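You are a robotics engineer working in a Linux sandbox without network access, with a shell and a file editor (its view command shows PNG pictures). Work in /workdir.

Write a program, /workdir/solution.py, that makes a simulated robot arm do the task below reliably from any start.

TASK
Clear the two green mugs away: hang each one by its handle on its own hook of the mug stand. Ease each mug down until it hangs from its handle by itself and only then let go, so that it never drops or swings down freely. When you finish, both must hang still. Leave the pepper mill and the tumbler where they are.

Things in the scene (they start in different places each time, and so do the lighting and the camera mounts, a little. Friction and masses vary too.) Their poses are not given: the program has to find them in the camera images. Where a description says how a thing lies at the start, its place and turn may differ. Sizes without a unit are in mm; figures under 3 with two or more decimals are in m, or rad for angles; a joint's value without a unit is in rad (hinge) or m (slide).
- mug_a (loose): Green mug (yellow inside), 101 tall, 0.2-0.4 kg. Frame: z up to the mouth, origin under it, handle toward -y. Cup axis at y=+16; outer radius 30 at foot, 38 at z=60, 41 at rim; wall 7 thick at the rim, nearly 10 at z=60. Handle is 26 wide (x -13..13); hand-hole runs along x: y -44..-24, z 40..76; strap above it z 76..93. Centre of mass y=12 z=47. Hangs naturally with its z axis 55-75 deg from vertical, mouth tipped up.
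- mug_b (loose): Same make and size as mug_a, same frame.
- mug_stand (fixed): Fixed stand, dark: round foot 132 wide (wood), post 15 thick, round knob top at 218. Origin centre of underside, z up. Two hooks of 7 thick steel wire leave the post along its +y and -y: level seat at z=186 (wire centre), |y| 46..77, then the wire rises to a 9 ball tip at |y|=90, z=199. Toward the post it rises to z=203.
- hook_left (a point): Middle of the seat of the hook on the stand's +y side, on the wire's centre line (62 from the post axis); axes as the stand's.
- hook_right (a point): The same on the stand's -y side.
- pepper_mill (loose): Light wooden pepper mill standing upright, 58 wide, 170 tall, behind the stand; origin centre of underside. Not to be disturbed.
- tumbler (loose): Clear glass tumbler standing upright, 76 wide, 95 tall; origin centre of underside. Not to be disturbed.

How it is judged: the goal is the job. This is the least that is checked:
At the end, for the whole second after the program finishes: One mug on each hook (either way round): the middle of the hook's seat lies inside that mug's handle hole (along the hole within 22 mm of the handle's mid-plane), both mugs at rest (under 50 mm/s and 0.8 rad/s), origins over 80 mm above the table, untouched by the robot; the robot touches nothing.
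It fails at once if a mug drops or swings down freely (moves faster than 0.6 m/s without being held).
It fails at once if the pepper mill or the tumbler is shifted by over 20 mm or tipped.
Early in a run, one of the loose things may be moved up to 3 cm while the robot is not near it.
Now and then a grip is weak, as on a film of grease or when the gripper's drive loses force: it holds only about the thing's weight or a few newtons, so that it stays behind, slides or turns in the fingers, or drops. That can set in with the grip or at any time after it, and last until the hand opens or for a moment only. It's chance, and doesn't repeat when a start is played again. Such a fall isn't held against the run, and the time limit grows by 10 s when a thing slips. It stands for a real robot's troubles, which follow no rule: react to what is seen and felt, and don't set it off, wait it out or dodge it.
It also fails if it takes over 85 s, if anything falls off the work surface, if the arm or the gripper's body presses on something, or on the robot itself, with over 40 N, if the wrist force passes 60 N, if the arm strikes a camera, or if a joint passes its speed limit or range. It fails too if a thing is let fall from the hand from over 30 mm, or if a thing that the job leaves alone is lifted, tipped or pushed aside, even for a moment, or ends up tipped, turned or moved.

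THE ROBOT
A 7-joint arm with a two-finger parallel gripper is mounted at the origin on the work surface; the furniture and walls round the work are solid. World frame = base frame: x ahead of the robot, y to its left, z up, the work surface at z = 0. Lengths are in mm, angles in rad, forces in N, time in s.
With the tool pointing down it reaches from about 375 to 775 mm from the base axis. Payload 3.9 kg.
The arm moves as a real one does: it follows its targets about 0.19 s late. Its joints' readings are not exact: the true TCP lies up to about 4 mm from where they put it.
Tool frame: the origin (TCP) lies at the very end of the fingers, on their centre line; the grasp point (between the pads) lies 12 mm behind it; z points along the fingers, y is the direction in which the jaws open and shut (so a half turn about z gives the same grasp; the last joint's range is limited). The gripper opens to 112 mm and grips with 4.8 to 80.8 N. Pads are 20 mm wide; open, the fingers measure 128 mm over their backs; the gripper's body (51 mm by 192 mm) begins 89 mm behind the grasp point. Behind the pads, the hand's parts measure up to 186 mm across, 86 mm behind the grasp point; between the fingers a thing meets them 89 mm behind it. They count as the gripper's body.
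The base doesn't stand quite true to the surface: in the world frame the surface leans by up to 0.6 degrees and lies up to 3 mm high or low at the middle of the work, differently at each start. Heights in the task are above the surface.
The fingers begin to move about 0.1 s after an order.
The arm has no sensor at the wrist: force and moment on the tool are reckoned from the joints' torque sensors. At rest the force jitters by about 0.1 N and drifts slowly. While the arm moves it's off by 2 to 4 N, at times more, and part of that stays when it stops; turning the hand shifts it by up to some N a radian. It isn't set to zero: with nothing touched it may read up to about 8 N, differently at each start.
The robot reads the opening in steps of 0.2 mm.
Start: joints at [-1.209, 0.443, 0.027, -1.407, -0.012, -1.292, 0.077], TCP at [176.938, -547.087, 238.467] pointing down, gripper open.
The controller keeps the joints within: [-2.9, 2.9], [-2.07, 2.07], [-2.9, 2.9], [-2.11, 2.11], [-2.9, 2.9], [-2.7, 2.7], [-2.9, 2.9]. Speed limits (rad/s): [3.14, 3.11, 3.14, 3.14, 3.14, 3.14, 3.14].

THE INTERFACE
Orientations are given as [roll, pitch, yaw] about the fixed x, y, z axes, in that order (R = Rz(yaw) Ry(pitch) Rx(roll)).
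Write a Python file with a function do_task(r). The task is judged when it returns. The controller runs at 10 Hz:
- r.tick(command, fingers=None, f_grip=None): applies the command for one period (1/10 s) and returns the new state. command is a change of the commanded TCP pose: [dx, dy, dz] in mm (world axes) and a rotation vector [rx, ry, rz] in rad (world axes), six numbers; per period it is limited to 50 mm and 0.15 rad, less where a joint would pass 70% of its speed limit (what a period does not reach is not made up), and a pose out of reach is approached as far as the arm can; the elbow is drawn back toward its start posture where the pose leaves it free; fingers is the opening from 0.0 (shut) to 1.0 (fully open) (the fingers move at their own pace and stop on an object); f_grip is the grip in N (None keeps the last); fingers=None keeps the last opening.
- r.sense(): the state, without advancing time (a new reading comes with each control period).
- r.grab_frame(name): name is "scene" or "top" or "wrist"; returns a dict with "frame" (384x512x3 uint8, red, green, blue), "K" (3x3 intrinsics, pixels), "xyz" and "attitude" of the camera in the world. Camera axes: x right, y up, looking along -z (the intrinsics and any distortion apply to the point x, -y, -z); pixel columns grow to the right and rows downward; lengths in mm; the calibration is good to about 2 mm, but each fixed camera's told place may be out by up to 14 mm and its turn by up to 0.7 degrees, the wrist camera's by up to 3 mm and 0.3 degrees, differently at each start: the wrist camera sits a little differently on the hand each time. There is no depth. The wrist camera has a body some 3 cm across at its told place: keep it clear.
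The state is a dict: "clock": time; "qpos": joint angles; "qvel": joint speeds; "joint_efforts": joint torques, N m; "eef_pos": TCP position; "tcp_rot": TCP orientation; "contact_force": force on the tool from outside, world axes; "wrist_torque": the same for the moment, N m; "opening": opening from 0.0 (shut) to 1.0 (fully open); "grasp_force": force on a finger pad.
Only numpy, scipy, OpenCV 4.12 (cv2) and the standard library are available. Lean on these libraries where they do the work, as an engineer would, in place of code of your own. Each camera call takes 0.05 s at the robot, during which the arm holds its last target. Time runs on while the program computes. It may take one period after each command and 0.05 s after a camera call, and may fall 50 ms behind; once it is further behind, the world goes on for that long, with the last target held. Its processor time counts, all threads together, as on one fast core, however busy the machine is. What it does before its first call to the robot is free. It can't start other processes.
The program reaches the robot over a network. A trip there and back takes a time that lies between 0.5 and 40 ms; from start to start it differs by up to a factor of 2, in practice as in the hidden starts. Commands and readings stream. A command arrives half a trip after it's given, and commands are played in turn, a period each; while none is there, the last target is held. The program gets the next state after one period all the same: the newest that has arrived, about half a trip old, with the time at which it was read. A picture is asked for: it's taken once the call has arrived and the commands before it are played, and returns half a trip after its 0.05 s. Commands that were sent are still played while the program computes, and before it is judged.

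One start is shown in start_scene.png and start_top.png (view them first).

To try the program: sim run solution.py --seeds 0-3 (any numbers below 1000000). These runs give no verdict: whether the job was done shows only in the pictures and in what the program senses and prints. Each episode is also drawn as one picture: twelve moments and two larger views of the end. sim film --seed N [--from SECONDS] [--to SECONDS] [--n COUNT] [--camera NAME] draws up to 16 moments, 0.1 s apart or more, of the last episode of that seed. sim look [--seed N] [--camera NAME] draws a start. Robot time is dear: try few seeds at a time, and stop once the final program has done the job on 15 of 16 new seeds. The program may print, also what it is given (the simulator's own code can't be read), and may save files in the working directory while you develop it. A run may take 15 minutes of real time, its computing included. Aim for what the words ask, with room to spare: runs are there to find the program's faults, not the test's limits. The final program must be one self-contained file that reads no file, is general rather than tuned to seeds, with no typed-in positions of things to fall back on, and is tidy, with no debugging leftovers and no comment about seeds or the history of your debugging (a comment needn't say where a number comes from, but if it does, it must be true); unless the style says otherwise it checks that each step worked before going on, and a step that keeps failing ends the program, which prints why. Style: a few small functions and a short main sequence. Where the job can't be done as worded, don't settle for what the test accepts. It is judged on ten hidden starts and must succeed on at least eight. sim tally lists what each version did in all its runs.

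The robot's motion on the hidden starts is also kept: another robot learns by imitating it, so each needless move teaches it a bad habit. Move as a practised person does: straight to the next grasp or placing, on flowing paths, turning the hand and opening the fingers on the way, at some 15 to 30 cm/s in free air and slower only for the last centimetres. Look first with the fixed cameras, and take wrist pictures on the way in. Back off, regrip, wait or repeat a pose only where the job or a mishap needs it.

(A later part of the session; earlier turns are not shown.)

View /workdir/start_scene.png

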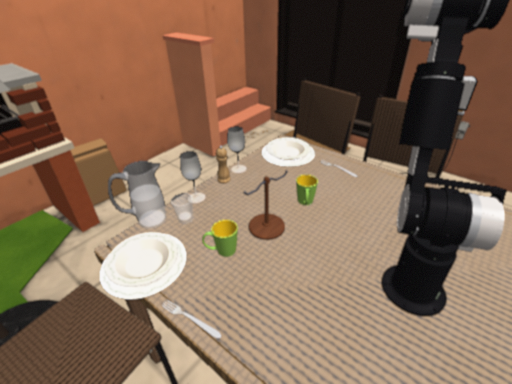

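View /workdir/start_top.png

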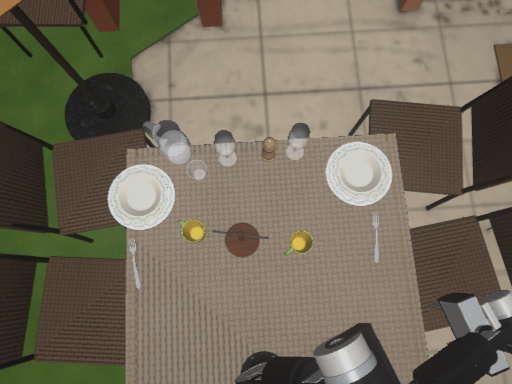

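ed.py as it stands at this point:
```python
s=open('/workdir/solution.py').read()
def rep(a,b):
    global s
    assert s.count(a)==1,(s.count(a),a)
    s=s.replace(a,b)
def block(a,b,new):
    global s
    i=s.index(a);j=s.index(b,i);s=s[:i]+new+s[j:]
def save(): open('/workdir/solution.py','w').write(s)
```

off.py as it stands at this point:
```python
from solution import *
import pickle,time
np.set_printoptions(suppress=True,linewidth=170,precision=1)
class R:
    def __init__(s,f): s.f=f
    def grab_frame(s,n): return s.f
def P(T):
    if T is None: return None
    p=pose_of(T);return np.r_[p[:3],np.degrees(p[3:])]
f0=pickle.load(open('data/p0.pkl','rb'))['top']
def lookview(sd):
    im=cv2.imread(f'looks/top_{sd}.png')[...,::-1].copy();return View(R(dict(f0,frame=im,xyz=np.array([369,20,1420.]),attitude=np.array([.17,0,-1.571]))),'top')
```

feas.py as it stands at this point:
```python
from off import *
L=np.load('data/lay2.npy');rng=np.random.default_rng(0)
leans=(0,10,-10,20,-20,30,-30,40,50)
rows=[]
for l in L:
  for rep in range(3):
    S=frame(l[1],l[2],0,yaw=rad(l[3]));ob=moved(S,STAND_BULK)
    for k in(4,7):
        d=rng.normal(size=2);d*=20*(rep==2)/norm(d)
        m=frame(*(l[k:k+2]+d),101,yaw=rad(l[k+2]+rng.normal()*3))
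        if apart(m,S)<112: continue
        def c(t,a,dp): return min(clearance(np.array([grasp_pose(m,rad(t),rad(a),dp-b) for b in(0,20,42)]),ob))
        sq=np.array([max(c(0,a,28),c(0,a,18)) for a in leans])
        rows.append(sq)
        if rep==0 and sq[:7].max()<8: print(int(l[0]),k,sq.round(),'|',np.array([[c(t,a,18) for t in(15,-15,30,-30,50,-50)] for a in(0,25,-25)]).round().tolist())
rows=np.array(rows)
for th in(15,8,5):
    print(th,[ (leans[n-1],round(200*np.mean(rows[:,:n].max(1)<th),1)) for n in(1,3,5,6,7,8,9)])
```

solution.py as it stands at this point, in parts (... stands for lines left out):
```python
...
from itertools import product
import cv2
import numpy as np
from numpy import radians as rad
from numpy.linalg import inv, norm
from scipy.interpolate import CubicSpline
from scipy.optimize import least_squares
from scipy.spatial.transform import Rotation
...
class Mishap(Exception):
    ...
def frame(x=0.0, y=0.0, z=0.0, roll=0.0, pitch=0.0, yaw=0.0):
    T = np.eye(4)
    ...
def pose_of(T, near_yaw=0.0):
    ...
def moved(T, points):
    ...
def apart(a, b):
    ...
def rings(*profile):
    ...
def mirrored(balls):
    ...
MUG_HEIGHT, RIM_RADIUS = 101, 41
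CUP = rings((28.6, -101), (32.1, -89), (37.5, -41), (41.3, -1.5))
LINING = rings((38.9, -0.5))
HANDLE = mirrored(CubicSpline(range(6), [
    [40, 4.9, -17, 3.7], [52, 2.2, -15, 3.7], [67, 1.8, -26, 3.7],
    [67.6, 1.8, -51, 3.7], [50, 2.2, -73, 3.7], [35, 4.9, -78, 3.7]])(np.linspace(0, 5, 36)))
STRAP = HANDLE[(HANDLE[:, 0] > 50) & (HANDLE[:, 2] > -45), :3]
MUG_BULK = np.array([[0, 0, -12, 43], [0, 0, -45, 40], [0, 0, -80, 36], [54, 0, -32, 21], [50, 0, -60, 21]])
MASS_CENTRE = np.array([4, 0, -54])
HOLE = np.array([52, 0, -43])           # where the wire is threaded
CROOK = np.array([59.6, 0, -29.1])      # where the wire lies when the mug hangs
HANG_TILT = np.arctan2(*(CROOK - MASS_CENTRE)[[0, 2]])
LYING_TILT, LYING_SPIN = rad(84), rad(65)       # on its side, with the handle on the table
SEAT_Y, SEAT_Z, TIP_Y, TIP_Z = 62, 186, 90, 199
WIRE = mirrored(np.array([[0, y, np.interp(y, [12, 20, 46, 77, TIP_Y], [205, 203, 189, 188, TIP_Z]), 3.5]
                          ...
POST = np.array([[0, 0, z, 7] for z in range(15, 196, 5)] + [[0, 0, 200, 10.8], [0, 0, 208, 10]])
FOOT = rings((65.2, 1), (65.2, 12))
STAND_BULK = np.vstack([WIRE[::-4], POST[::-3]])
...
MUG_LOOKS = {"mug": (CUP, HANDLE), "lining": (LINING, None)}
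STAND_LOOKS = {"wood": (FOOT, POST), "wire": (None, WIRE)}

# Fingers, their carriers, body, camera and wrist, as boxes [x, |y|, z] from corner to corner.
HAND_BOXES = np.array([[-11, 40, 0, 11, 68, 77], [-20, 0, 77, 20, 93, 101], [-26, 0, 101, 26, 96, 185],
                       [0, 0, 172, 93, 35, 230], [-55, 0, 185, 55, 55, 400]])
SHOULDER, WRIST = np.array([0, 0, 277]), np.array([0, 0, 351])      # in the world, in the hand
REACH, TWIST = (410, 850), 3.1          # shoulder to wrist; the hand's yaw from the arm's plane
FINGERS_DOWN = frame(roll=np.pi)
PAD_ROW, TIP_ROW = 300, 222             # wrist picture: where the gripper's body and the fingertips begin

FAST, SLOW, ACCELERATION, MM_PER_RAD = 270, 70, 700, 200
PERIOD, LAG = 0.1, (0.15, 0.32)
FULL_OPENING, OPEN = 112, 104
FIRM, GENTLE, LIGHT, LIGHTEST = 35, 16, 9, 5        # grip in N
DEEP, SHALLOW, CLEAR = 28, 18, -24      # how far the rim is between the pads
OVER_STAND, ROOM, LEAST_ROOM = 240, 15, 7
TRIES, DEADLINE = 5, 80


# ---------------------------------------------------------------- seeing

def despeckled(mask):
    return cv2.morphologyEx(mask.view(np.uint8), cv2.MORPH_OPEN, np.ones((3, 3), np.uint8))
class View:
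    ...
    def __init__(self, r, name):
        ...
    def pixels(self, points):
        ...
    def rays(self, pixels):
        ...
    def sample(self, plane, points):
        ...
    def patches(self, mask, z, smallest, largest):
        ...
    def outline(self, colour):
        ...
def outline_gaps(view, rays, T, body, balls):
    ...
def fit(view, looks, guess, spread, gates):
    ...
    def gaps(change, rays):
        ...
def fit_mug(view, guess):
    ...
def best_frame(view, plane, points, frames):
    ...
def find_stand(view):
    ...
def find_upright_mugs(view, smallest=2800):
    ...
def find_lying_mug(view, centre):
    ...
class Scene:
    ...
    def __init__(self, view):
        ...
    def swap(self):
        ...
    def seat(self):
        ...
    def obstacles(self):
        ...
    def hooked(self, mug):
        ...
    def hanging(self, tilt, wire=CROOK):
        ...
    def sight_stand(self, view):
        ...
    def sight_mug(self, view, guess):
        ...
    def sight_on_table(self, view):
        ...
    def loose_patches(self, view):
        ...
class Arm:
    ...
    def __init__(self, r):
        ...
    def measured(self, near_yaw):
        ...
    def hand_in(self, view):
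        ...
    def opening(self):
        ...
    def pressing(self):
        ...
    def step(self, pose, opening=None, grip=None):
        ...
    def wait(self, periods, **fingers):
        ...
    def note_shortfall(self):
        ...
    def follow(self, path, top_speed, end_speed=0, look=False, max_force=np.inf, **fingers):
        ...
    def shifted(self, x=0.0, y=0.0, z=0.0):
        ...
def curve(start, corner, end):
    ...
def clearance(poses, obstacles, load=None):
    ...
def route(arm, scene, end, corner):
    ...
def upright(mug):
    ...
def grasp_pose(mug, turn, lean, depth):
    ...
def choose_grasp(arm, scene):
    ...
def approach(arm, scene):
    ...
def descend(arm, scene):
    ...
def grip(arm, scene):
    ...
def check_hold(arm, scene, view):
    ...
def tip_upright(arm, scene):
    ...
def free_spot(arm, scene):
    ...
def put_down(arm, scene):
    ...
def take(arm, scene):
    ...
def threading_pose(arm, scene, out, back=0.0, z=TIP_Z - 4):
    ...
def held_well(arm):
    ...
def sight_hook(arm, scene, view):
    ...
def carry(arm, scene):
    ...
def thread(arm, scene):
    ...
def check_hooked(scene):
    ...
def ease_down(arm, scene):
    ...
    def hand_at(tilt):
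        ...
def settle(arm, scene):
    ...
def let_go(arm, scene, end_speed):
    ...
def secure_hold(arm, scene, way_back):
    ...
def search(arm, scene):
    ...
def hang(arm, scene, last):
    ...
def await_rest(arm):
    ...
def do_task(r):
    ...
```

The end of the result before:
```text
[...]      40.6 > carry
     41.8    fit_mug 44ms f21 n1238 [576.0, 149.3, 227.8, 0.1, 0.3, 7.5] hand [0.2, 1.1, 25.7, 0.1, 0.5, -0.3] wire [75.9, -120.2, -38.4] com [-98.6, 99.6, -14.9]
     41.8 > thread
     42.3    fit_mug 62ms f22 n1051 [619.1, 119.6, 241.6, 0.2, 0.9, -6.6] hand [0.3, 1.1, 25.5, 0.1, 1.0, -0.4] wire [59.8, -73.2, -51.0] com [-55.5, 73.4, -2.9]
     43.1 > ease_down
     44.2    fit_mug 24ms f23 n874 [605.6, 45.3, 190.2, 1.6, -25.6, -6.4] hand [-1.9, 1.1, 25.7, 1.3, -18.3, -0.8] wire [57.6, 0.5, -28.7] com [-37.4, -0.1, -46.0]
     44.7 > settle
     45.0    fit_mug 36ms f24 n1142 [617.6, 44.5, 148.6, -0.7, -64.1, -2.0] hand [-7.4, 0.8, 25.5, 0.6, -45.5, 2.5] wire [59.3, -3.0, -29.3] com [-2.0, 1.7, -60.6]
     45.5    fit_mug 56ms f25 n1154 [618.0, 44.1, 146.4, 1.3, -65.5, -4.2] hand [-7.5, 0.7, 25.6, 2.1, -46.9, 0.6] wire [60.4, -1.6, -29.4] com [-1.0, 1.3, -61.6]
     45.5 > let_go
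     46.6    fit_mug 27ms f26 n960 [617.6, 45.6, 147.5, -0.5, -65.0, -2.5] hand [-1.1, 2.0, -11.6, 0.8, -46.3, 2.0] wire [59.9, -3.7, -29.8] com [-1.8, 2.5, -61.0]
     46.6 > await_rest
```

```bash
cd /workdir; sim film --seed 204 --from 7.5 --to 18 --n 16 --camera scene; sed -n '/^class Scene/,$p' solution.py; python3 -c "
import numpy as np
np.set_printoptions(suppress=True,linewidth=150,precision=0)
L=np.load('data/lay2.npy')
print(L[np.argsort(L[:,1]-62*np.abs(np.sin(np.radians(L[:,3]))))[:4]])
print(L[np.argsort(-L[:,1]-116*np.abs(np.sin(np.radians(L[:,3]))))[:4]])
print(L[np.argsort(-(L[:,6]-np.degrees(np.arctan2(L[:,5],L[:,4]))))[:3]])
print(L[np.argsort(np.minimum(np.hypot(L[:,4],L[:,5]),np.hypot(L[:,7],L[:,8])))[:3]])"
```

```text
picture: /workdir/pics/part_2_204.png
class Scene:
    """Where the stand, the mug being worked on and the other mug are believed to be."""

    def __init__(self, view):
        self.stand, mugs = find_stand(view), find_upright_mugs(view, smallest=800)[:2]
        if len(mugs) < 2:
            raise Mishap("two mugs are not to be seen")
        self.mug, self.other = sorted(mugs, key=lambda mug: moved(inv(self.stand), mug[:3, 3])[1])
        self.side, self.stand_seen, self.taken_from = -1, False, None
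        if clearance(grasp_pose(self.other, 0, 0, DEEP)[None], moved(self.hanging(HANG_TILT), MUG_BULK)) < ROOM:
            self.swap()         # once hung, the nearer mug would be in the way of taking the other

    def swap(self):
        self.mug, self.other, self.side = self.other, self.mug, -self.side

    def seat(self):
        return self.stand @ frame(0, self.side * SEAT_Y, SEAT_Z)

    def obstacles(self):
        """Balls to keep clear of; they are larger as long as only the top camera has placed the stand."""
        balls = np.vstack([moved(self.stand, STAND_BULK), moved(self.other, MUG_BULK)])
        return balls + [0, 0, 0, 0 if self.stand_seen else ROOM]

    def hooked(self, mug):
        return np.all(np.abs(moved(inv(mug), self.seat()[:3, 3]) - HOLE) < [15, 18, 22])

    def hanging(self, tilt, wire=CROOK):
        """The mug's frame when it is tilted by so much and the seat is at the point wire of it."""
        return self.seat() @ frame(pitch=-tilt) @ frame(*np.negative(wire))

    def sight_stand(self, view):
        gates = (10, 3) if self.stand_seen else (45, 12, 3)
        stand, matched = fit(view, STAND_LOOKS, self.stand, [15, 15, 3, 0.003, 0.003, 0.04], gates)
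        if matched:
            self.stand, self.stand_seen = stand, True
        return matched > 0

    def sight_mug(self, view, guess):
        """Find the mug near a guess, from which it may have turned as it would between the pads."""
        for pitch in 0, 0.4, -0.4:
            mug, matched = fit_mug(view, guess @ frame(pitch=pitch))
            if matched:
                self.mug = mug
                return
        raise Mishap("the mug is not where it should be")

    def sight_on_table(self, view):
        """Find the mug on the table near where it is believed to be, standing or fallen over."""
        for mug in find_upright_mugs(view):
            if apart(mug, self.mug) < 100:
                seen = view.sample(view.masks["glaze"], moved(mug, STRAP)[None]).mean() > 0.7
                self.mug = mug if seen else frame(*mug[:3, 3], yaw=pose_of(self.mug)[5])
                return
        for centre in self.loose_patches(view):
            mug = find_lying_mug(view, centre)
            if mug is not None:
                self.mug = mug
                return
        raise Mishap("the mug is not where it should be")

    def loose_patches(self, view):
        """The middles of the mug-sized green patches that are not the other mug, nearest first."""
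        free = view.masks["mug"].astype(np.uint8)
        other = view.pixels(moved(self.other, np.vstack([1.2 * CUP, HANDLE[:, :3]])))
        cv2.fillConvexPoly(free, cv2.convexHull(other.astype(np.int32)), 0)
        return sorted(view.patches(free, 37, 2500, 14000), key=lambda point: norm(point[:2] - self.mug[:2, 3]))


# ---------------------------------------------------------------- moving

class Arm:
    """Keeps the commanded pose of the hand and leads it along paths."""

    def __init__(self, r):
        self.r, self.state = r, r.sense()
        self.pose, self.speed = self.measured(0.0), 0.0
        self.trail = [np.r_[self.state["clock"], self.pose]]
        self.camera_to_hand = inv(View(r, "wrist").camera) @ frame(*self.pose)
        self.load = None        # the held mug's frame in the hand
        self.grips = [0]        # the grip ordered in each period

    def measured(self, near_yaw):
        return pose_of(frame(*self.state["eef_pos"], *self.state["tcp_rot"]) @ FINGERS_DOWN, near_yaw)

    def hand_in(self, view):
        """The hand's frame at the moment a wrist picture was taken."""
        return view.camera @ self.camera_to_hand

    def opening(self):
        return self.state["opening"] * FULL_OPENING

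    def pressing(self):
        """Whether the pads press with about the force that has lately been ordered."""
        return self.state["grasp_force"] > 0.7 * min(self.grips[-4:])

    def step(self, pose, opening=None, grip=None):
        turn = Rotation.from_euler("xyz", pose[3:]) * Rotation.from_euler("xyz", self.pose[3:]).inv()
        fingers = None if opening is None else opening / FULL_OPENING
        self.state = self.r.tick(np.r_[pose[:3] - self.pose[:3], turn.as_rotvec()], fingers, grip)
        self.pose = pose.copy()
        self.trail.append(np.r_[self.state["clock"], pose])
        self.grips.append(self.grips[-1] if grip is None else grip)
        if self.load is not None and self.opening() < 70:
            self.load = None
            raise Mishap("the mug slipped out of the fingers")

    def wait(self, periods, **fingers):
        self.speed = 0.0
        for _ in range(periods):
            self.step(self.pose, **fingers)

    def note_shortfall(self):
        """Allow for any part of the commands that the controller has dropped at its limits."""
        clock, *parts = np.array(self.trail[-8:]).T
        earlier = np.array([np.interp(clock[-1] - np.linspace(*LAG, 20), clock, part) for part in parts]).T
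        shortfall = min(self.measured(self.pose[5]) - earlier, key=norm)
        if norm(shortfall[:3]) > 8 or norm(shortfall[3:]) > 0.08:
            self.pose += shortfall

    def follow(self, path, top_speed, end_speed=0, look=False, max_force=np.inf, **fingers):
        """Run along a path of poses. With look, return a wrist picture taken just before its end."""
        path = np.vstack([self.pose, path])
        pieces = np.diff(path, axis=0)
        along = np.cumsum(np.r_[0, np.maximum(norm(pieces[:, :3], axis=1), MM_PER_RAD * norm(pieces[:, 3:], axis=1))])
        marks, gain = [0.0], ACCELERATION * PERIOD
        while marks[-1] < along[-1] or len(marks) < 3:
            braking = np.sqrt(end_speed ** 2 + ACCELERATION * max(along[-1] - marks[-1], 0.1))
            self.speed = min(max(top_speed, self.speed - gain), self.speed + gain, braking)
            marks.append(marks[-1] + self.speed * PERIOD)
        force, view = self.state["contact_force"], None
        for mark in marks[1:]:
            if look and mark == marks[-1]:
                view = View(self.r, "wrist")
            self.step(np.array([np.interp(mark / marks[-1] * along[-1], along, part) for part in path.T]), **fingers)
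            if norm(self.state["contact_force"] - force) > max_force:
                self.step(self.trail[-min(5, len(self.trail))][1:])
                raise Mishap("the way was blocked")
            if self.load is not None and self.grips[-1] == FIRM and not self.pressing():
                raise Mishap("the grip lost its force")
        self.speed = end_speed
        if look:
            self.note_shortfall()
        return view

    def shifted(self, x=0.0, y=0.0, z=0.0):
        return self.pose + [x, y, z, 0, 0, 0]


def curve(start, corner, end):
    """A path from start to end that bends toward the point corner while it turns evenly."""
    t = np.linspace(0, 1, 17)[:, None]
    return (1 - t) ** 2 * start + 2 * t * (1 - t) * np.r_[corner[:3], (start + end)[3:] / 2] + t ** 2 * end


def clearance(poses, obstacles, load=None):
    """At each pose, the room that the hand and its load have to the obstacles and to the arm's limits."""
    turns = Rotation.from_euler("xyz", poses[:, 3:]).as_matrix()
    local = (obstacles[:, :3] - poses[:, None, :3]) @ turns
    folded = np.where([False, True, False], np.abs(local), local)[:, :, None]
    gaps = norm(folded - np.clip(folded, HAND_BOXES[:, :3], HAND_BOXES[:, 3:]), axis=3).min(axis=2)
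    if load is not None:
        balls = moved(load, MUG_BULK)
        gaps = np.minimum(gaps, (norm(local[:, :, None] - balls[:, :3], axis=3) - balls[:, 3]).min(axis=2))
    wrist = poses[:, :3] + turns @ WRIST - SHOULDER
    reach, twist = norm(wrist, axis=1), np.abs(poses[:, 5] - np.arctan2(wrist[:, 1], wrist[:, 0]) - 0.08)
    return np.min([(gaps - obstacles[:, 3]).min(axis=1), reach - REACH[0], REACH[1] - reach, 100 * (TWIST - twist)], 0)


def route(arm, scene, end, corner):
    """A curve to the pose end that has room all the way, with its corner as near the wished one as may be."""
    obstacles, tried = scene.obstacles(), []
    needed = min(2 * ROOM, *clearance(np.array([arm.pose, end]), obstacles, arm.load)) - 3
    for offset in sorted(product((0, -60, 60, -140), (0, -60, 60, -140, 140), (0, 70, 150)), key=norm):
        path = curve(arm.pose, corner[:3] + offset, end)
        tried.append((clearance(path, obstacles, arm.load).min(), path))
        if tried[-1][0] >= needed:
            return path
    room, path = max(tried, key=lambda option: option[0])
    if room < min(3, needed - 3):
        raise Mishap("there is no free way")
    return path


# ---------------------------------------------------------------- taking a mug

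def upright(mug):
    return mug[2, 2] > 0.8


def grasp_pose(mug, turn, lean, depth):
    """The hand's pose across the rim: turned from the handle, leaning about the jaws, the rim so deep in."""
    return pose_of(mug @ frame(pitch=lean, yaw=turn) @ frame(z=-depth), np.arctan2(mug[1, 3], mug[0, 3]) + 0.1)


def choose_grasp(arm, scene):
    """The plainest grasp (turn, lean, depth) that has room. Only one with no turn will do for hanging."""
    if upright(scene.mug):
        grasps = np.array(list(product(rad([0, 20, -20, 35, -35, 50, -50, 130, -130]),
                                       rad(range(-30, 31, 10)), (DEEP, SHALLOW))))
        awkward = np.abs(grasps[:, 1]) + (grasps[:, 2] < DEEP) / 6 + 3 * (grasps[:, 0] != 0)
    else:
        side = np.sign(scene.mug[2, 1])
        grasps = np.array([(side * rad(turn), sense * rad(lean), SHALLOW)
                           for turn, sense in ((126, 1), (-54, -1)) for lean in (55, 70, 85, 100)])
        awkward = np.abs(np.abs(grasps[:, 1]) - rad(70)) + (grasps[:, 1] < 0)
    poses = np.array([grasp_pose(scene.mug, *grasp) for grasp in grasps])
    above = poses + np.c_[Rotation.from_euler("xyz", poses[:, 3:]).apply([0, 0, 40]), 0 * poses[:, 3:]]
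    room = np.minimum(clearance(poses, scene.obstacles()), clearance(above, scene.obstacles()))
    if room.max() < LEAST_ROOM:
        raise Mishap("there is no room to grip the mug")
    cost = awkward + np.abs(poses[:, 5] - arm.pose[5]) / 2 + np.maximum(ROOM - room, 0) / 12
    return grasps[np.where(room < LEAST_ROOM, np.inf, cost).argmin()]


def approach(arm, scene):
    """Fly to above the mug and find it there with the wrist camera."""
    x, y = moved(scene.mug, [0, 0, MASS_CENTRE[2]])[:2]
    yaw = grasp_pose(scene.mug, 0, 0, 0)[5] if upright(scene.mug) else arm.pose[5]
    over = np.r_[x, y, OVER_STAND, 0, 0, np.clip(yaw, *(np.arctan2(y, x) + np.array([-2.6, 2.7])))]
    corner = np.r_[(arm.pose[:2] + over[:2]) / 2, OVER_STAND + 30]
    view = arm.follow(route(arm, scene, over, corner), FAST, 120, look=True, opening=OPEN)
    scene.sight_on_table(view)
    if not scene.stand_seen:
        scene.sight_stand(view)


def descend(arm, scene):
    """Come down to just above the mug's rim, and return the grasp that a last picture has borne out."""
    for _ in range(TRIES):
        turn, lean, depth = choose_grasp(arm, scene)
        above = grasp_pose(scene.mug, turn, lean, CLEAR)
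        corner = grasp_pose(scene.mug, turn, lean, CLEAR - np.clip(arm.pose[2] - above[2], 0, 100) / 2)
        view = arm.follow(route(arm, scene, above, corner), FAST, SLOW, look=True)
        scene.sight_mug(view, scene.mug)
        if upright(scene.mug):
            scene.mug = frame(*scene.mug[:3, 3], yaw=pose_of(scene.mug)[5])
        if apart(scene.mug, scene.stand) < 230:
            scene.sight_stand(view)
        ends = np.array([grasp_pose(scene.mug, turn, lean, d) for d in (CLEAR, depth)])
        if clearance(ends, scene.obstacles()).min() > 3 and norm((ends[0] - above) / [1, 1, 2, .02, .02, .02]) < 10:
            return turn, lean, depth
    raise Mishap("the mug will not keep still")


def grip(arm, scene):
    """Grip the mug across its rim. Returns whether the grasp will do for hanging."""
    turn, lean, depth = descend(arm, scene)
    arm.follow(curve(arm.pose, grasp_pose(scene.mug, turn, lean, CLEAR / 2), grasp_pose(scene.mug, turn, lean, depth)),
               1.2 * SLOW, max_force=15)
    arm.wait(4, opening=0, grip=GENTLE)
    if not arm.pressing():
        arm.wait(2)
    if abs(arm.opening() - 2 * RIM_RADIUS) > 6 or not arm.pressing():
        raise Mishap("the fingers did not close firmly on the mug")
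    arm.load = inv(frame(*arm.pose)) @ scene.mug
    scene.taken_from = scene.mug[:3, 3] if upright(scene.mug) else np.r_[
        moved(scene.mug, [0, 0, -MUG_HEIGHT])[:2], scene.mug[2, 3] - RIM_RADIUS + MUG_HEIGHT]
    return turn == 0


def check_hold(arm, scene, view):
    """See how the mug sits in the hand now."""
    scene.sight_mug(view, arm.hand_in(view) @ arm.load)
    arm.load = inv(arm.hand_in(view)) @ scene.mug


def tip_upright(arm, scene):
    """Raise the rim of a lying mug with a light grip, so that it turns on its foot until it hangs plumb."""
    end = np.r_[scene.taken_from + [0, 0, 15 - SHALLOW], 0, 0, arm.pose[5]]
    arm.follow(route(arm, scene, end, np.r_[arm.pose[:2], end[2]]), 1.5 * SLOW, grip=LIGHTEST + 1)
    arm.wait(3, grip=FIRM)
    turn = pose_of(inv(frame(pitch=np.arctan2(*arm.load[[0, 2], 2]))) @ arm.load)[5]
    arm.load = frame(*arm.load[:3, 3], yaw=turn)
    check_hold(arm, scene, View(arm.r, "wrist"))


def free_spot(arm, scene):
    """A place close to where the held mug was taken from at which it can be left and then gripped squarely."""
    near, yaw = scene.taken_from, pose_of(frame(*arm.pose) @ arm.load)[5]
    offsets = sorted(product(range(-150, 51, 25), range(-150, 151, 25), (0, 50, -50)), key=norm)
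    spots = [frame(near[0] + dx, near[1] + dy, near[2], yaw=yaw + rad(turn)) for dx, dy, turn in offsets]
    leaving = np.array([pose_of(spot @ inv(arm.load), arm.pose[5]) for spot in spots])
    taking = np.array([grasp_pose(spot, 0, 0, DEEP) for spot in spots])
    room = np.min([clearance(leaving, scene.obstacles(), arm.load) + 10, clearance(taking, scene.obstacles()),
                   [apart(spot, scene.stand) - 100 for spot in spots]], axis=0)
    return spots[np.minimum(room, 2 * ROOM).argmax()]


def put_down(arm, scene):
    """Stand the held mug on a free spot of the table and draw the fingers off it."""
    spot = free_spot(arm, scene)
    end = pose_of(spot @ inv(arm.load), arm.pose[5])
    above = end + [0, 0, 12, 0, 0, 0]
    corner = np.r_[(arm.pose + end)[:2] / 2, max(arm.pose[2], above[2] + 25)]
    arm.follow(route(arm, scene, above, corner), FAST, 40, grip=2 * GENTLE)
    arm.follow(end, 40, grip=LIGHT)
    arm.wait(1)
    arm.load, scene.mug = None, spot
    arm.wait(3, opening=OPEN)
    arm.follow(arm.shifted(z=DEEP - CLEAR), FAST, SLOW)


def take(arm, scene):
    """Get the mug into the hand with its handle under the camera, moving it first if it must be moved."""
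    approach(arm, scene)
    for _ in range(TRIES):
        if grip(arm, scene):
            arm.follow(arm.shifted(z=20), FAST, 120)
            return
        if not upright(scene.mug):
            tip_upright(arm, scene)
        put_down(arm, scene)
    raise Mishap("the mug cannot be gripped squarely")


# ---------------------------------------------------------------- hanging it

def threading_pose(arm, scene, out, back=0.0, z=TIP_Z - 4):
    """The upright hand's pose that has the handle's hole at a given distance out from the post."""
    yaw = pose_of(scene.stand)[5] - pose_of(arm.load)[5]
    hole = moved(scene.stand, [-back, scene.side * out, z])
    return np.r_[hole - moved(frame(yaw=yaw) @ arm.load, HOLE), 0, 0, yaw]


def held_well(arm):
    x, _, depth, roll, _, yaw = pose_of(arm.load)
    return depth > 8 and abs(x) < 10 and max(abs(roll), abs(yaw)) < 0.2 and arm.pressing()


def sight_hook(arm, scene, view):
    """Place the held mug and the hook in one picture, so that the camera's errors cancel."""
    check_hold(arm, scene, view)
    if not held_well(arm):
        raise Mishap("the grip is giving way")
    if not scene.sight_stand(view):
        raise Mishap("the hook is not to be seen")


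def carry(arm, scene):
    """Bring the held mug's handle toward the tip of its hook."""
    ready = threading_pose(arm, scene, TIP_Y + 60, back=15)
    corner = np.r_[(2 * arm.pose[:2] + ready[:2]) / 3, max(arm.pose[2], ready[2] - 20)]
    sight_hook(arm, scene, arm.follow(route(arm, scene, ready, corner), FAST, 100, look=True, grip=FIRM))


def thread(arm, scene):
    """Slide the handle over the tip and down onto the seat."""
    mouth = curve(arm.pose, threading_pose(arm, scene, TIP_Y + 45), threading_pose(arm, scene, TIP_Y + 22))
    sight_hook(arm, scene, arm.follow(mouth, 100, SLOW, look=True))
    path = [threading_pose(arm, scene, out, z=z)
            for out, z in ((TIP_Y + 15, TIP_Z - 4), (TIP_Y - 8, TIP_Z - 4), (SEAT_Y + 2, SEAT_Z + 2))]
    arm.follow(path, SLOW, SLOW / 2, max_force=12, grip=GENTLE)


def check_hooked(scene):
    if not scene.hooked(scene.mug):
        raise Mishap("the handle is not on the hook")


def ease_down(arm, scene):
    """Sink the hand round the wire with a light grip, so that the mug turns into its hanging pose."""
    seat, yaw = scene.seat(), arm.pose[5]
    lean = rad(np.clip((norm(seat[:2, 3]) - 490) / 6, -5, 18))      # as far as the arm's reach allows
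    first = -pose_of(arm.load)[4]

    def hand_at(tilt):
        wire = [np.interp(tilt, [first, first + 0.6], [HOLE[0], CROOK[0]]), *CROOK[1:]]
        turn = [0, -lean * (tilt - first) / (HANG_TILT - first), yaw]
        rolled = 4 * (tilt + turn[1] + pose_of(arm.load)[4])        # the rim rolls along the pads as it turns
        rim = moved(frame(0, 0, 0, *turn), arm.load[:3, 3] - [rolled, 0, 0])
        return np.r_[scene.hanging(tilt, wire)[:3, 3] - rim, turn]

    tilts = np.linspace(first, HANG_TILT + rad(2), 16)      # the pads' friction holds the mug back a little
    view = arm.follow([hand_at(t) for t in tilts[1:10]], SLOW, 50, look=True, max_force=20, grip=LIGHT)
    scene.sight_mug(view, frame(*(arm.hand_in(view) @ arm.load)[:3, 3], 0, -tilts[5], pose_of(seat)[5]))
    arm.load = inv(arm.hand_in(view)) @ scene.mug
    check_hooked(scene)
    arm.follow([hand_at(t) for t in tilts[10:]], SLOW, max_force=20)
    scene.mug = scene.hanging(HANG_TILT)


def settle(arm, scene):
    """With the lightest grip, make sure that the handle bears on the wire and the weight is straight below it."""
    seat = scene.seat()
    for _ in range(TRIES):
        arm.wait(3, grip=LIGHTEST)
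        view = View(arm.r, "wrist")
        scene.sight_mug(view, scene.mug)
        check_hooked(scene)
        aside, _, below = moved(inv(seat) @ scene.mug, MASS_CENTRE)
        slack = max(0, norm(CROOK - MASS_CENTRE) - np.hypot(aside, below))
        swing = seat @ frame(z=-slack) @ frame(pitch=np.arctan2(aside, -below)) @ inv(seat)
        still_to_go = (swing @ scene.mug - scene.mug + arm.hand_in(view))[:3, 3] - arm.pose[:3]
        if norm(still_to_go) < 3:
            return
        arm.follow(arm.shifted(*still_to_go), SLOW / 2)
    raise Mishap("the mug will not hang by itself")


def let_go(arm, scene, end_speed):
    """Open the fingers, draw them off the hanging mug and see that it stays."""
    arm.load = None
    arm.wait(3, opening=OPEN)
    away = arm.shifted(*scene.stand[:3, :3] @ [-35, 0, 55])
    scene.sight_mug(arm.follow(away, FAST, end_speed, look=True), scene.mug)
    check_hooked(scene)


def secure_hold(arm, scene, way_back):
    """After a mishap with the mug in hand: back off the hook, and set the mug down unless it is still held well."""
    if way_back:
        arm.follow([mark[1:] for mark in arm.trail[:way_back - 1:-1]], SLOW, max_force=30)
    arm.wait(2)
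    check_hold(arm, scene, View(arm.r, "wrist"))
    if not held_well(arm):
        put_down(arm, scene)


def search(arm, scene):
    """After a mishap with an empty hand: rise and look for the mug. Returns whether it hangs on its hook."""
    arm.wait(2, opening=OPEN)
    rise = arm.shifted(*frame(*arm.pose)[:3, 2] * 60)
    arm.follow(route(arm, scene, np.r_[rise[:2], max(rise[2], OVER_STAND + 20), 0, 0, rise[5]], rise), FAST)
    arm.wait(3)
    view = View(arm.r, "wrist")
    for tilt in HANG_TILT + np.array([0, -0.5, 0.5]):
        mug, matched = fit_mug(view, scene.hanging(tilt))
        if matched and scene.hooked(mug):
            scene.mug = mug
            return True
    patches = (scene.loose_patches(view) or scene.loose_patches(View(arm.r, "top"))
               or scene.loose_patches(View(arm.r, "scene")))
    if not patches:
        raise Mishap("the mug is nowhere to be seen")
    scene.mug = frame(*patches[0][:2], MUG_HEIGHT, yaw=arm.pose[5])
    return False


def hang(arm, scene, last):
    """Hang the current mug, taking the job up again after a mishap."""
    way_back = None
    for attempt in range(TRIES):
        try:
            if arm.load is not None:
                secure_hold(arm, scene, way_back)
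            elif attempt and search(arm, scene):
                return
            way_back = None
            if arm.load is None:
                take(arm, scene)
            carry(arm, scene)
            way_back = len(arm.trail)
            thread(arm, scene)
            ease_down(arm, scene)
            settle(arm, scene)
            let_go(arm, scene, 0 if last else 150)
            return
        except Mishap as why:
            print(f"At {arm.state['clock']:.1f} s {why}.")
    raise Mishap(f"a mug could not be hung in {TRIES} tries")


def await_rest(arm):
    """Watch the mugs until they hang still."""
    arm.wait(2)
    before, calm = View(arm.r, "wrist").masks["mug"], 0
    while calm < 2:
        if arm.state["clock"] > DEADLINE:
            raise Mishap("the mugs keep swinging")
        arm.wait(1)
        now = View(arm.r, "wrist").masks["mug"]
        calm = calm + 1 if despeckled(now ^ before).sum() < 30 else 0
        before = now


def do_task(r):
    arm = Arm(r)
    try:
        scene = Scene(View(r, "top"))
        hang(arm, scene, last=False)
        scene.swap()
        hang(arm, scene, last=True)
        await_rest(arm)
        print("Both mugs hang still.")
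    except Mishap as why:
        print(f"Stopped: {why}.")
[[ 164.  440.   -2.  -15.  483. -300.   40.  503.  273.  108.]
 [  11.  458.  103.   -9.  395. -257.   76.  381.  351.   80.]
 [  60.  482.  -38.   27.  611. -166.  148.  475.  336.   56.]
 [  22.  479.   34.   18.  480. -263.   36.  495.  296.  116.]]
[[  91.  719.   40.   -6.  525. -155.  132.  437.  316.  132.]
 [  81.  713.  -89.   -6.  427. -339.   40.  456.  147.  112.]
 [  94.  671.  -14.  -24.  592. -150.  140.  478.  227.  112.]
 [  17.  716.  -53.    0.  536. -363.  100.  453.  157.   92.]]
[[  49.  521.  -98.   -6.  574. -244.  152.  509.  282.  108.]
 [  93.  581.   70.    0.  546. -224.  148.  394.  169.   76.]
 [  74.  539.  115.   24.  529. -216.  148.  584.  268.  104.]]
[[  84.  653.   31.    9.  385. -107.   92.  381.  238.   64.]
 [ 141.  512.  -26.  -15.  385. -124.   80.  496.  144.   80.]
 [ 129.  494.  -23.    9.  381. -151.   84.  440.  170.  120.]]
```

View /workdir/pics/part_2_204.png

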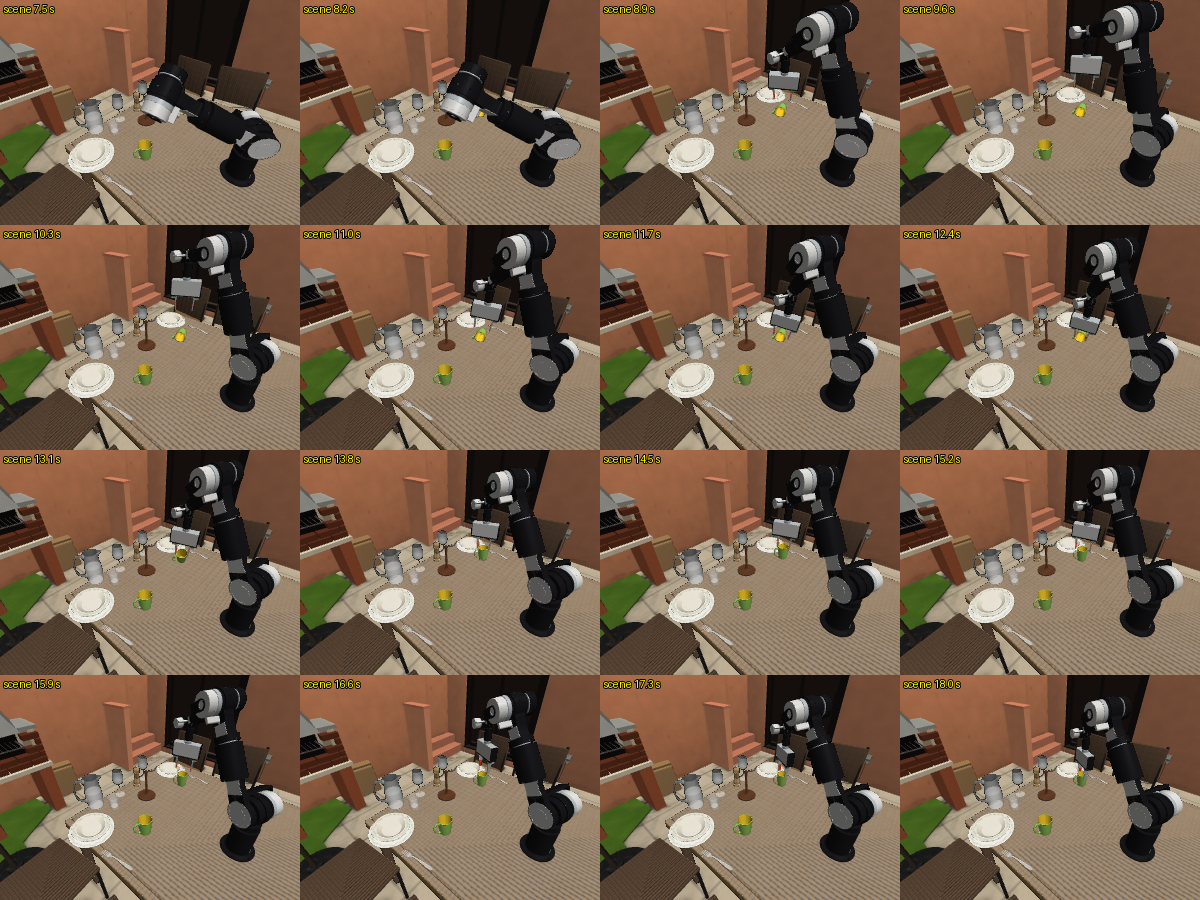

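```bash
cd /workdir; export OMP_NUM_THREADS=1 OPENBLAS_NUM_THREADS=1; python3 - <<'EOF'
from ed import *
rep("REACH, TWIST = (410, 850), 3.1","REACH, TWIST = (422, 850), 3.1")
rep("norm(seat[:2, 3]) - 490","norm(seat[:2, 3]) - 465")
rep('''    def follow(self, path, top_speed, end_speed=0, look=False, max_force=np.inf, **fingers):
        """Run along a path of poses. With look, return a wrist picture taken just before its end."""
        path = np.vstack([self.pose, path])
        pieces = np.diff(path, axis=0)
        along = np.cumsum(np.r_[0, np.maximum(norm(pieces[:, :3], axis=1), MM_PER_RAD * norm(pieces[:, 3:], axis=1))])
        marks, gain = [0.0], ACCELERATION * PERIOD
        while marks[-1] < along[-1] or len(marks) < 3:
            braking = np.sqrt(end_speed ** 2 + ACCELERATION * max(along[-1] - marks[-1], 0.1))
            self.speed = min(max(top_speed, self.speed - gain), self.speed + gain, braking)
            marks.append(marks[-1] + self.speed * PERIOD)
        force, view = self.state["contact_force"], None
        for mark in marks[1:]:
            if look and mark == marks[-1]:
                view = View(self.r, "wrist")
            self.step(np.array([np.interp(mark / marks[-1] * along[-1], along, part) for part in path.T]), **fingers)
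''','''    def follow(self, path, top_speed, end_speed=0, look=False, max_force=np.inf, feel_grip=False, **fingers):
        """Run along a path of poses. With look, return a wrist picture taken just before its end."""
        poses = paced(np.vstack([self.pose, path]), self.speed, top_speed, end_speed)
        force, view = self.state["contact_force"], None
        for count, pose in enumerate(poses, 1):
            if look and count == len(poses):
                view = self.look()
            self.step(pose, **fingers)
''')
rep("            if self.load is not None and self.grips[-1] == FIRM and not self.pressing():","            if feel_grip and not self.pressing():")
rep('''def curve(start''','''def paced(path, speed, top_speed, end_speed):
    """One pose per period along a path, gathering speed and braking smoothly. Turning counts as travel."""
    pieces = np.diff(path, axis=0)
    along = np.cumsum(np.r_[0, np.maximum(norm(pieces[:, :3], axis=1), MM_PER_RAD * norm(pieces[:, 3:], axis=1))])
    marks, gain = [0.0], ACCELERATION * PERIOD
    while marks[-1] < along[-1] or len(marks) < 3:
        braking = np.sqrt(end_speed ** 2 + ACCELERATION * max(along[-1] - marks[-1], 0.1))
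        speed = min(max(top_speed, speed - gain), speed + gain, braking)
        marks.append(marks[-1] + speed * PERIOD)
    return np.array([np.interp(np.array(marks[1:]) * along[-1] / marks[-1], along, part) for part in path.T]).T


def curve(start''')
s_=None
import ed
ed.s=ed.s.replace('View(arm.r, "wrist")','arm.look()')
rep('inv(View(r, "wrist").camera)','inv(self.look().camera)')
rep('''    def hand_in(self''','''    def look(self, camera="wrist"):
        return View(self.r, camera)

    def hand_in(self''')
rep('''    sight_hook(arm, scene, arm.follow(route(arm, scene, ready, corner), FAST, 100, look=True, grip=FIRM))''','''    view = arm.follow(route(arm, scene, ready, corner), FAST, 100, look=True, feel_grip=True, grip=FIRM)
    sight_hook(arm, scene, view)''')
rep("FAST, 40, grip=2 * GENTLE)","FAST, 40, grip=FIRM)")
rep("SLOW, max_force=30)","SLOW, max_force=30, grip=GENTLE)")
rep('''    patches = (scene.loose_patches(view) or scene.loose_patches(View(arm.r, "top"))
               or scene.loose_patches(View(arm.r, "scene")))
''','''    scene.mug = frame(*arm.pose)
    patches = scene.loose_patches(view) or scene.loose_patches(arm.look("top")) or scene.loose_patches(arm.look("scene"))
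''')
rep('''    turn = pose_of(inv(frame(pitch=np.arctan2(*arm.load[[0, 2], 2]))) @ arm.load)[5]
    arm.load = frame(*arm.load[:3, 3], yaw=turn)
''','''    arm.load[:3, :3] = frame(pitch=-np.arctan2(*arm.load[[0, 2], 2]))[:3, :3] @ arm.load[:3, :3]    # now plumb
''')
rep('''    scene.taken_from = scene.mug[:3, 3] if upright(scene.mug) else np.r_[
        moved(scene.mug, [0, 0, -MUG_HEIGHT])[:2], scene.mug[2, 3] - RIM_RADIUS + MUG_HEIGHT]
''','''    table = scene.mug[2, 3] - (MUG_HEIGHT if upright(scene.mug) else RIM_RADIUS)
    scene.taken_from = np.r_[moved(scene.mug, [0, 0, -MUG_HEIGHT])[:2], table + MUG_HEIGHT]
''')
rep('''        self.side, self.stand_seen, self.taken_from = -1, False, None
''','''        self.side = -1              # the hook in use: on the stand's -y or +y
        self.stand_seen = False     # by the wrist camera
        self.taken_from = None      # where the held mug's mouth would be if it were stood back
''')
rep("            self.swap()         # once","            self.swap()             # once")
block("def await_rest","def do_task",'''def await_rest(arm, scene):
    """Watch the mugs until they are still, and see that the one hung first is still on its hook."""
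    arm.wait(2)
    view, calm = arm.look(), 0
    while calm < 2:
        if arm.state["clock"] > DEADLINE:
            raise Mishap("the mugs keep swinging")
        arm.wait(1)
        before, view = view, arm.look()
        calm = calm + 1 if despeckled(view.masks["mug"] ^ before.masks["mug"]).sum() < 30 else 0
    scene.swap()
    scene.sight_mug(view, scene.mug)
    check_hooked(scene)


''')
rep("        await_rest(arm)\n","        await_rest(arm, scene)\n")
rep('Scene(View(r, "top"))','Scene(arm.look("top"))')
rep('''def held_well(arm):
''','''def held_well(arm):
    """Whether the rim is still squarely between the pads, and they press on it."""
''')
rep("FAST, SLOW, ACCELERATION, MM_PER_RAD = 270, 70, 700, 200\nPERIOD, LAG = 0.1, (0.15, 0.32)\n","FAST, SLOW, ACCELERATION, MM_PER_RAD = 270, 70, 700, 200\nPERIOD, LAG = 0.1, (0.15, 0.32)         # s; the hand trails its commands by a time in this range\n")
rep("OVER_STAND, ROOM, LEAST_ROOM = 240, 15, 7\n","OVER_STAND = 240                        # height at which the fingertips pass over everything\nROOM, LEAST_ROOM = 15, 7                # wished and least gap to an obstacle\n")
save()
EOF
awk 'length>120{print FILENAME": "FNR": "length}' solution.py; wc -l solution.py
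cat > mill.py <<'EOF'
from off import *
rows=[]
for sd in range(10,170):
    v=lookview(sd);s=Scene(v);r,g,b=v.rgb
    grid=np.stack(np.meshgrid(np.arange(600,950,3),np.arange(-250,250,3),0),-1)[:,:,0]
    sc=v.sample(np.clip(r/(b+1)-1.5,0,.4),grid+[0,0,5])+v.sample(np.clip(r/(b+1)-1.5,0,.4),grid+[0,0,150])
    sc[norm(grid[...,:2]-s.stand[:2,3],axis=2)<85]=0
    for m in(s.mug,s.other): sc[norm(grid[...,:2]-m[:2,3],axis=2)<90]=0
    sc=cv2.blur(sc,(13,13));p=grid[np.unravel_index(sc.argmax(),sc.shape)];q=moved(inv(s.stand),p)
    rows.append([sd,*q[:2],min(norm(p[:2]-m[:2,3]) for m in(s.mug,s.other)),s.side])
rows=np.array(rows);print(rows[np.argsort(rows[:,1])[:8]]);print(np.sort(rows[:,3])[:5],rows[rows[:,4]>0,0])
EOF
python3 mill.py
```

```text
solution.py: 693: 121
749 solution.py
[[ 117.    42.2 -133.3  254.2   -1. ]
 [ 160.    42.3 -154.6  270.4   -1. ]
 [ 114.    47.5 -156.3  323.4   -1. ]
 [  56.    76.4   92.2  286.7   -1. ]
 [ 162.    77.4 -162.9  351.1   -1. ]
 [ 100.    81.8  106.5  372.5   -1. ]
 [ 116.    84.1 -108.6  345.    -1. ]
 [  57.    84.6  116.9  331.8   -1. ]]
[196.6 223.4 226.5 229.9 240.1] []
```

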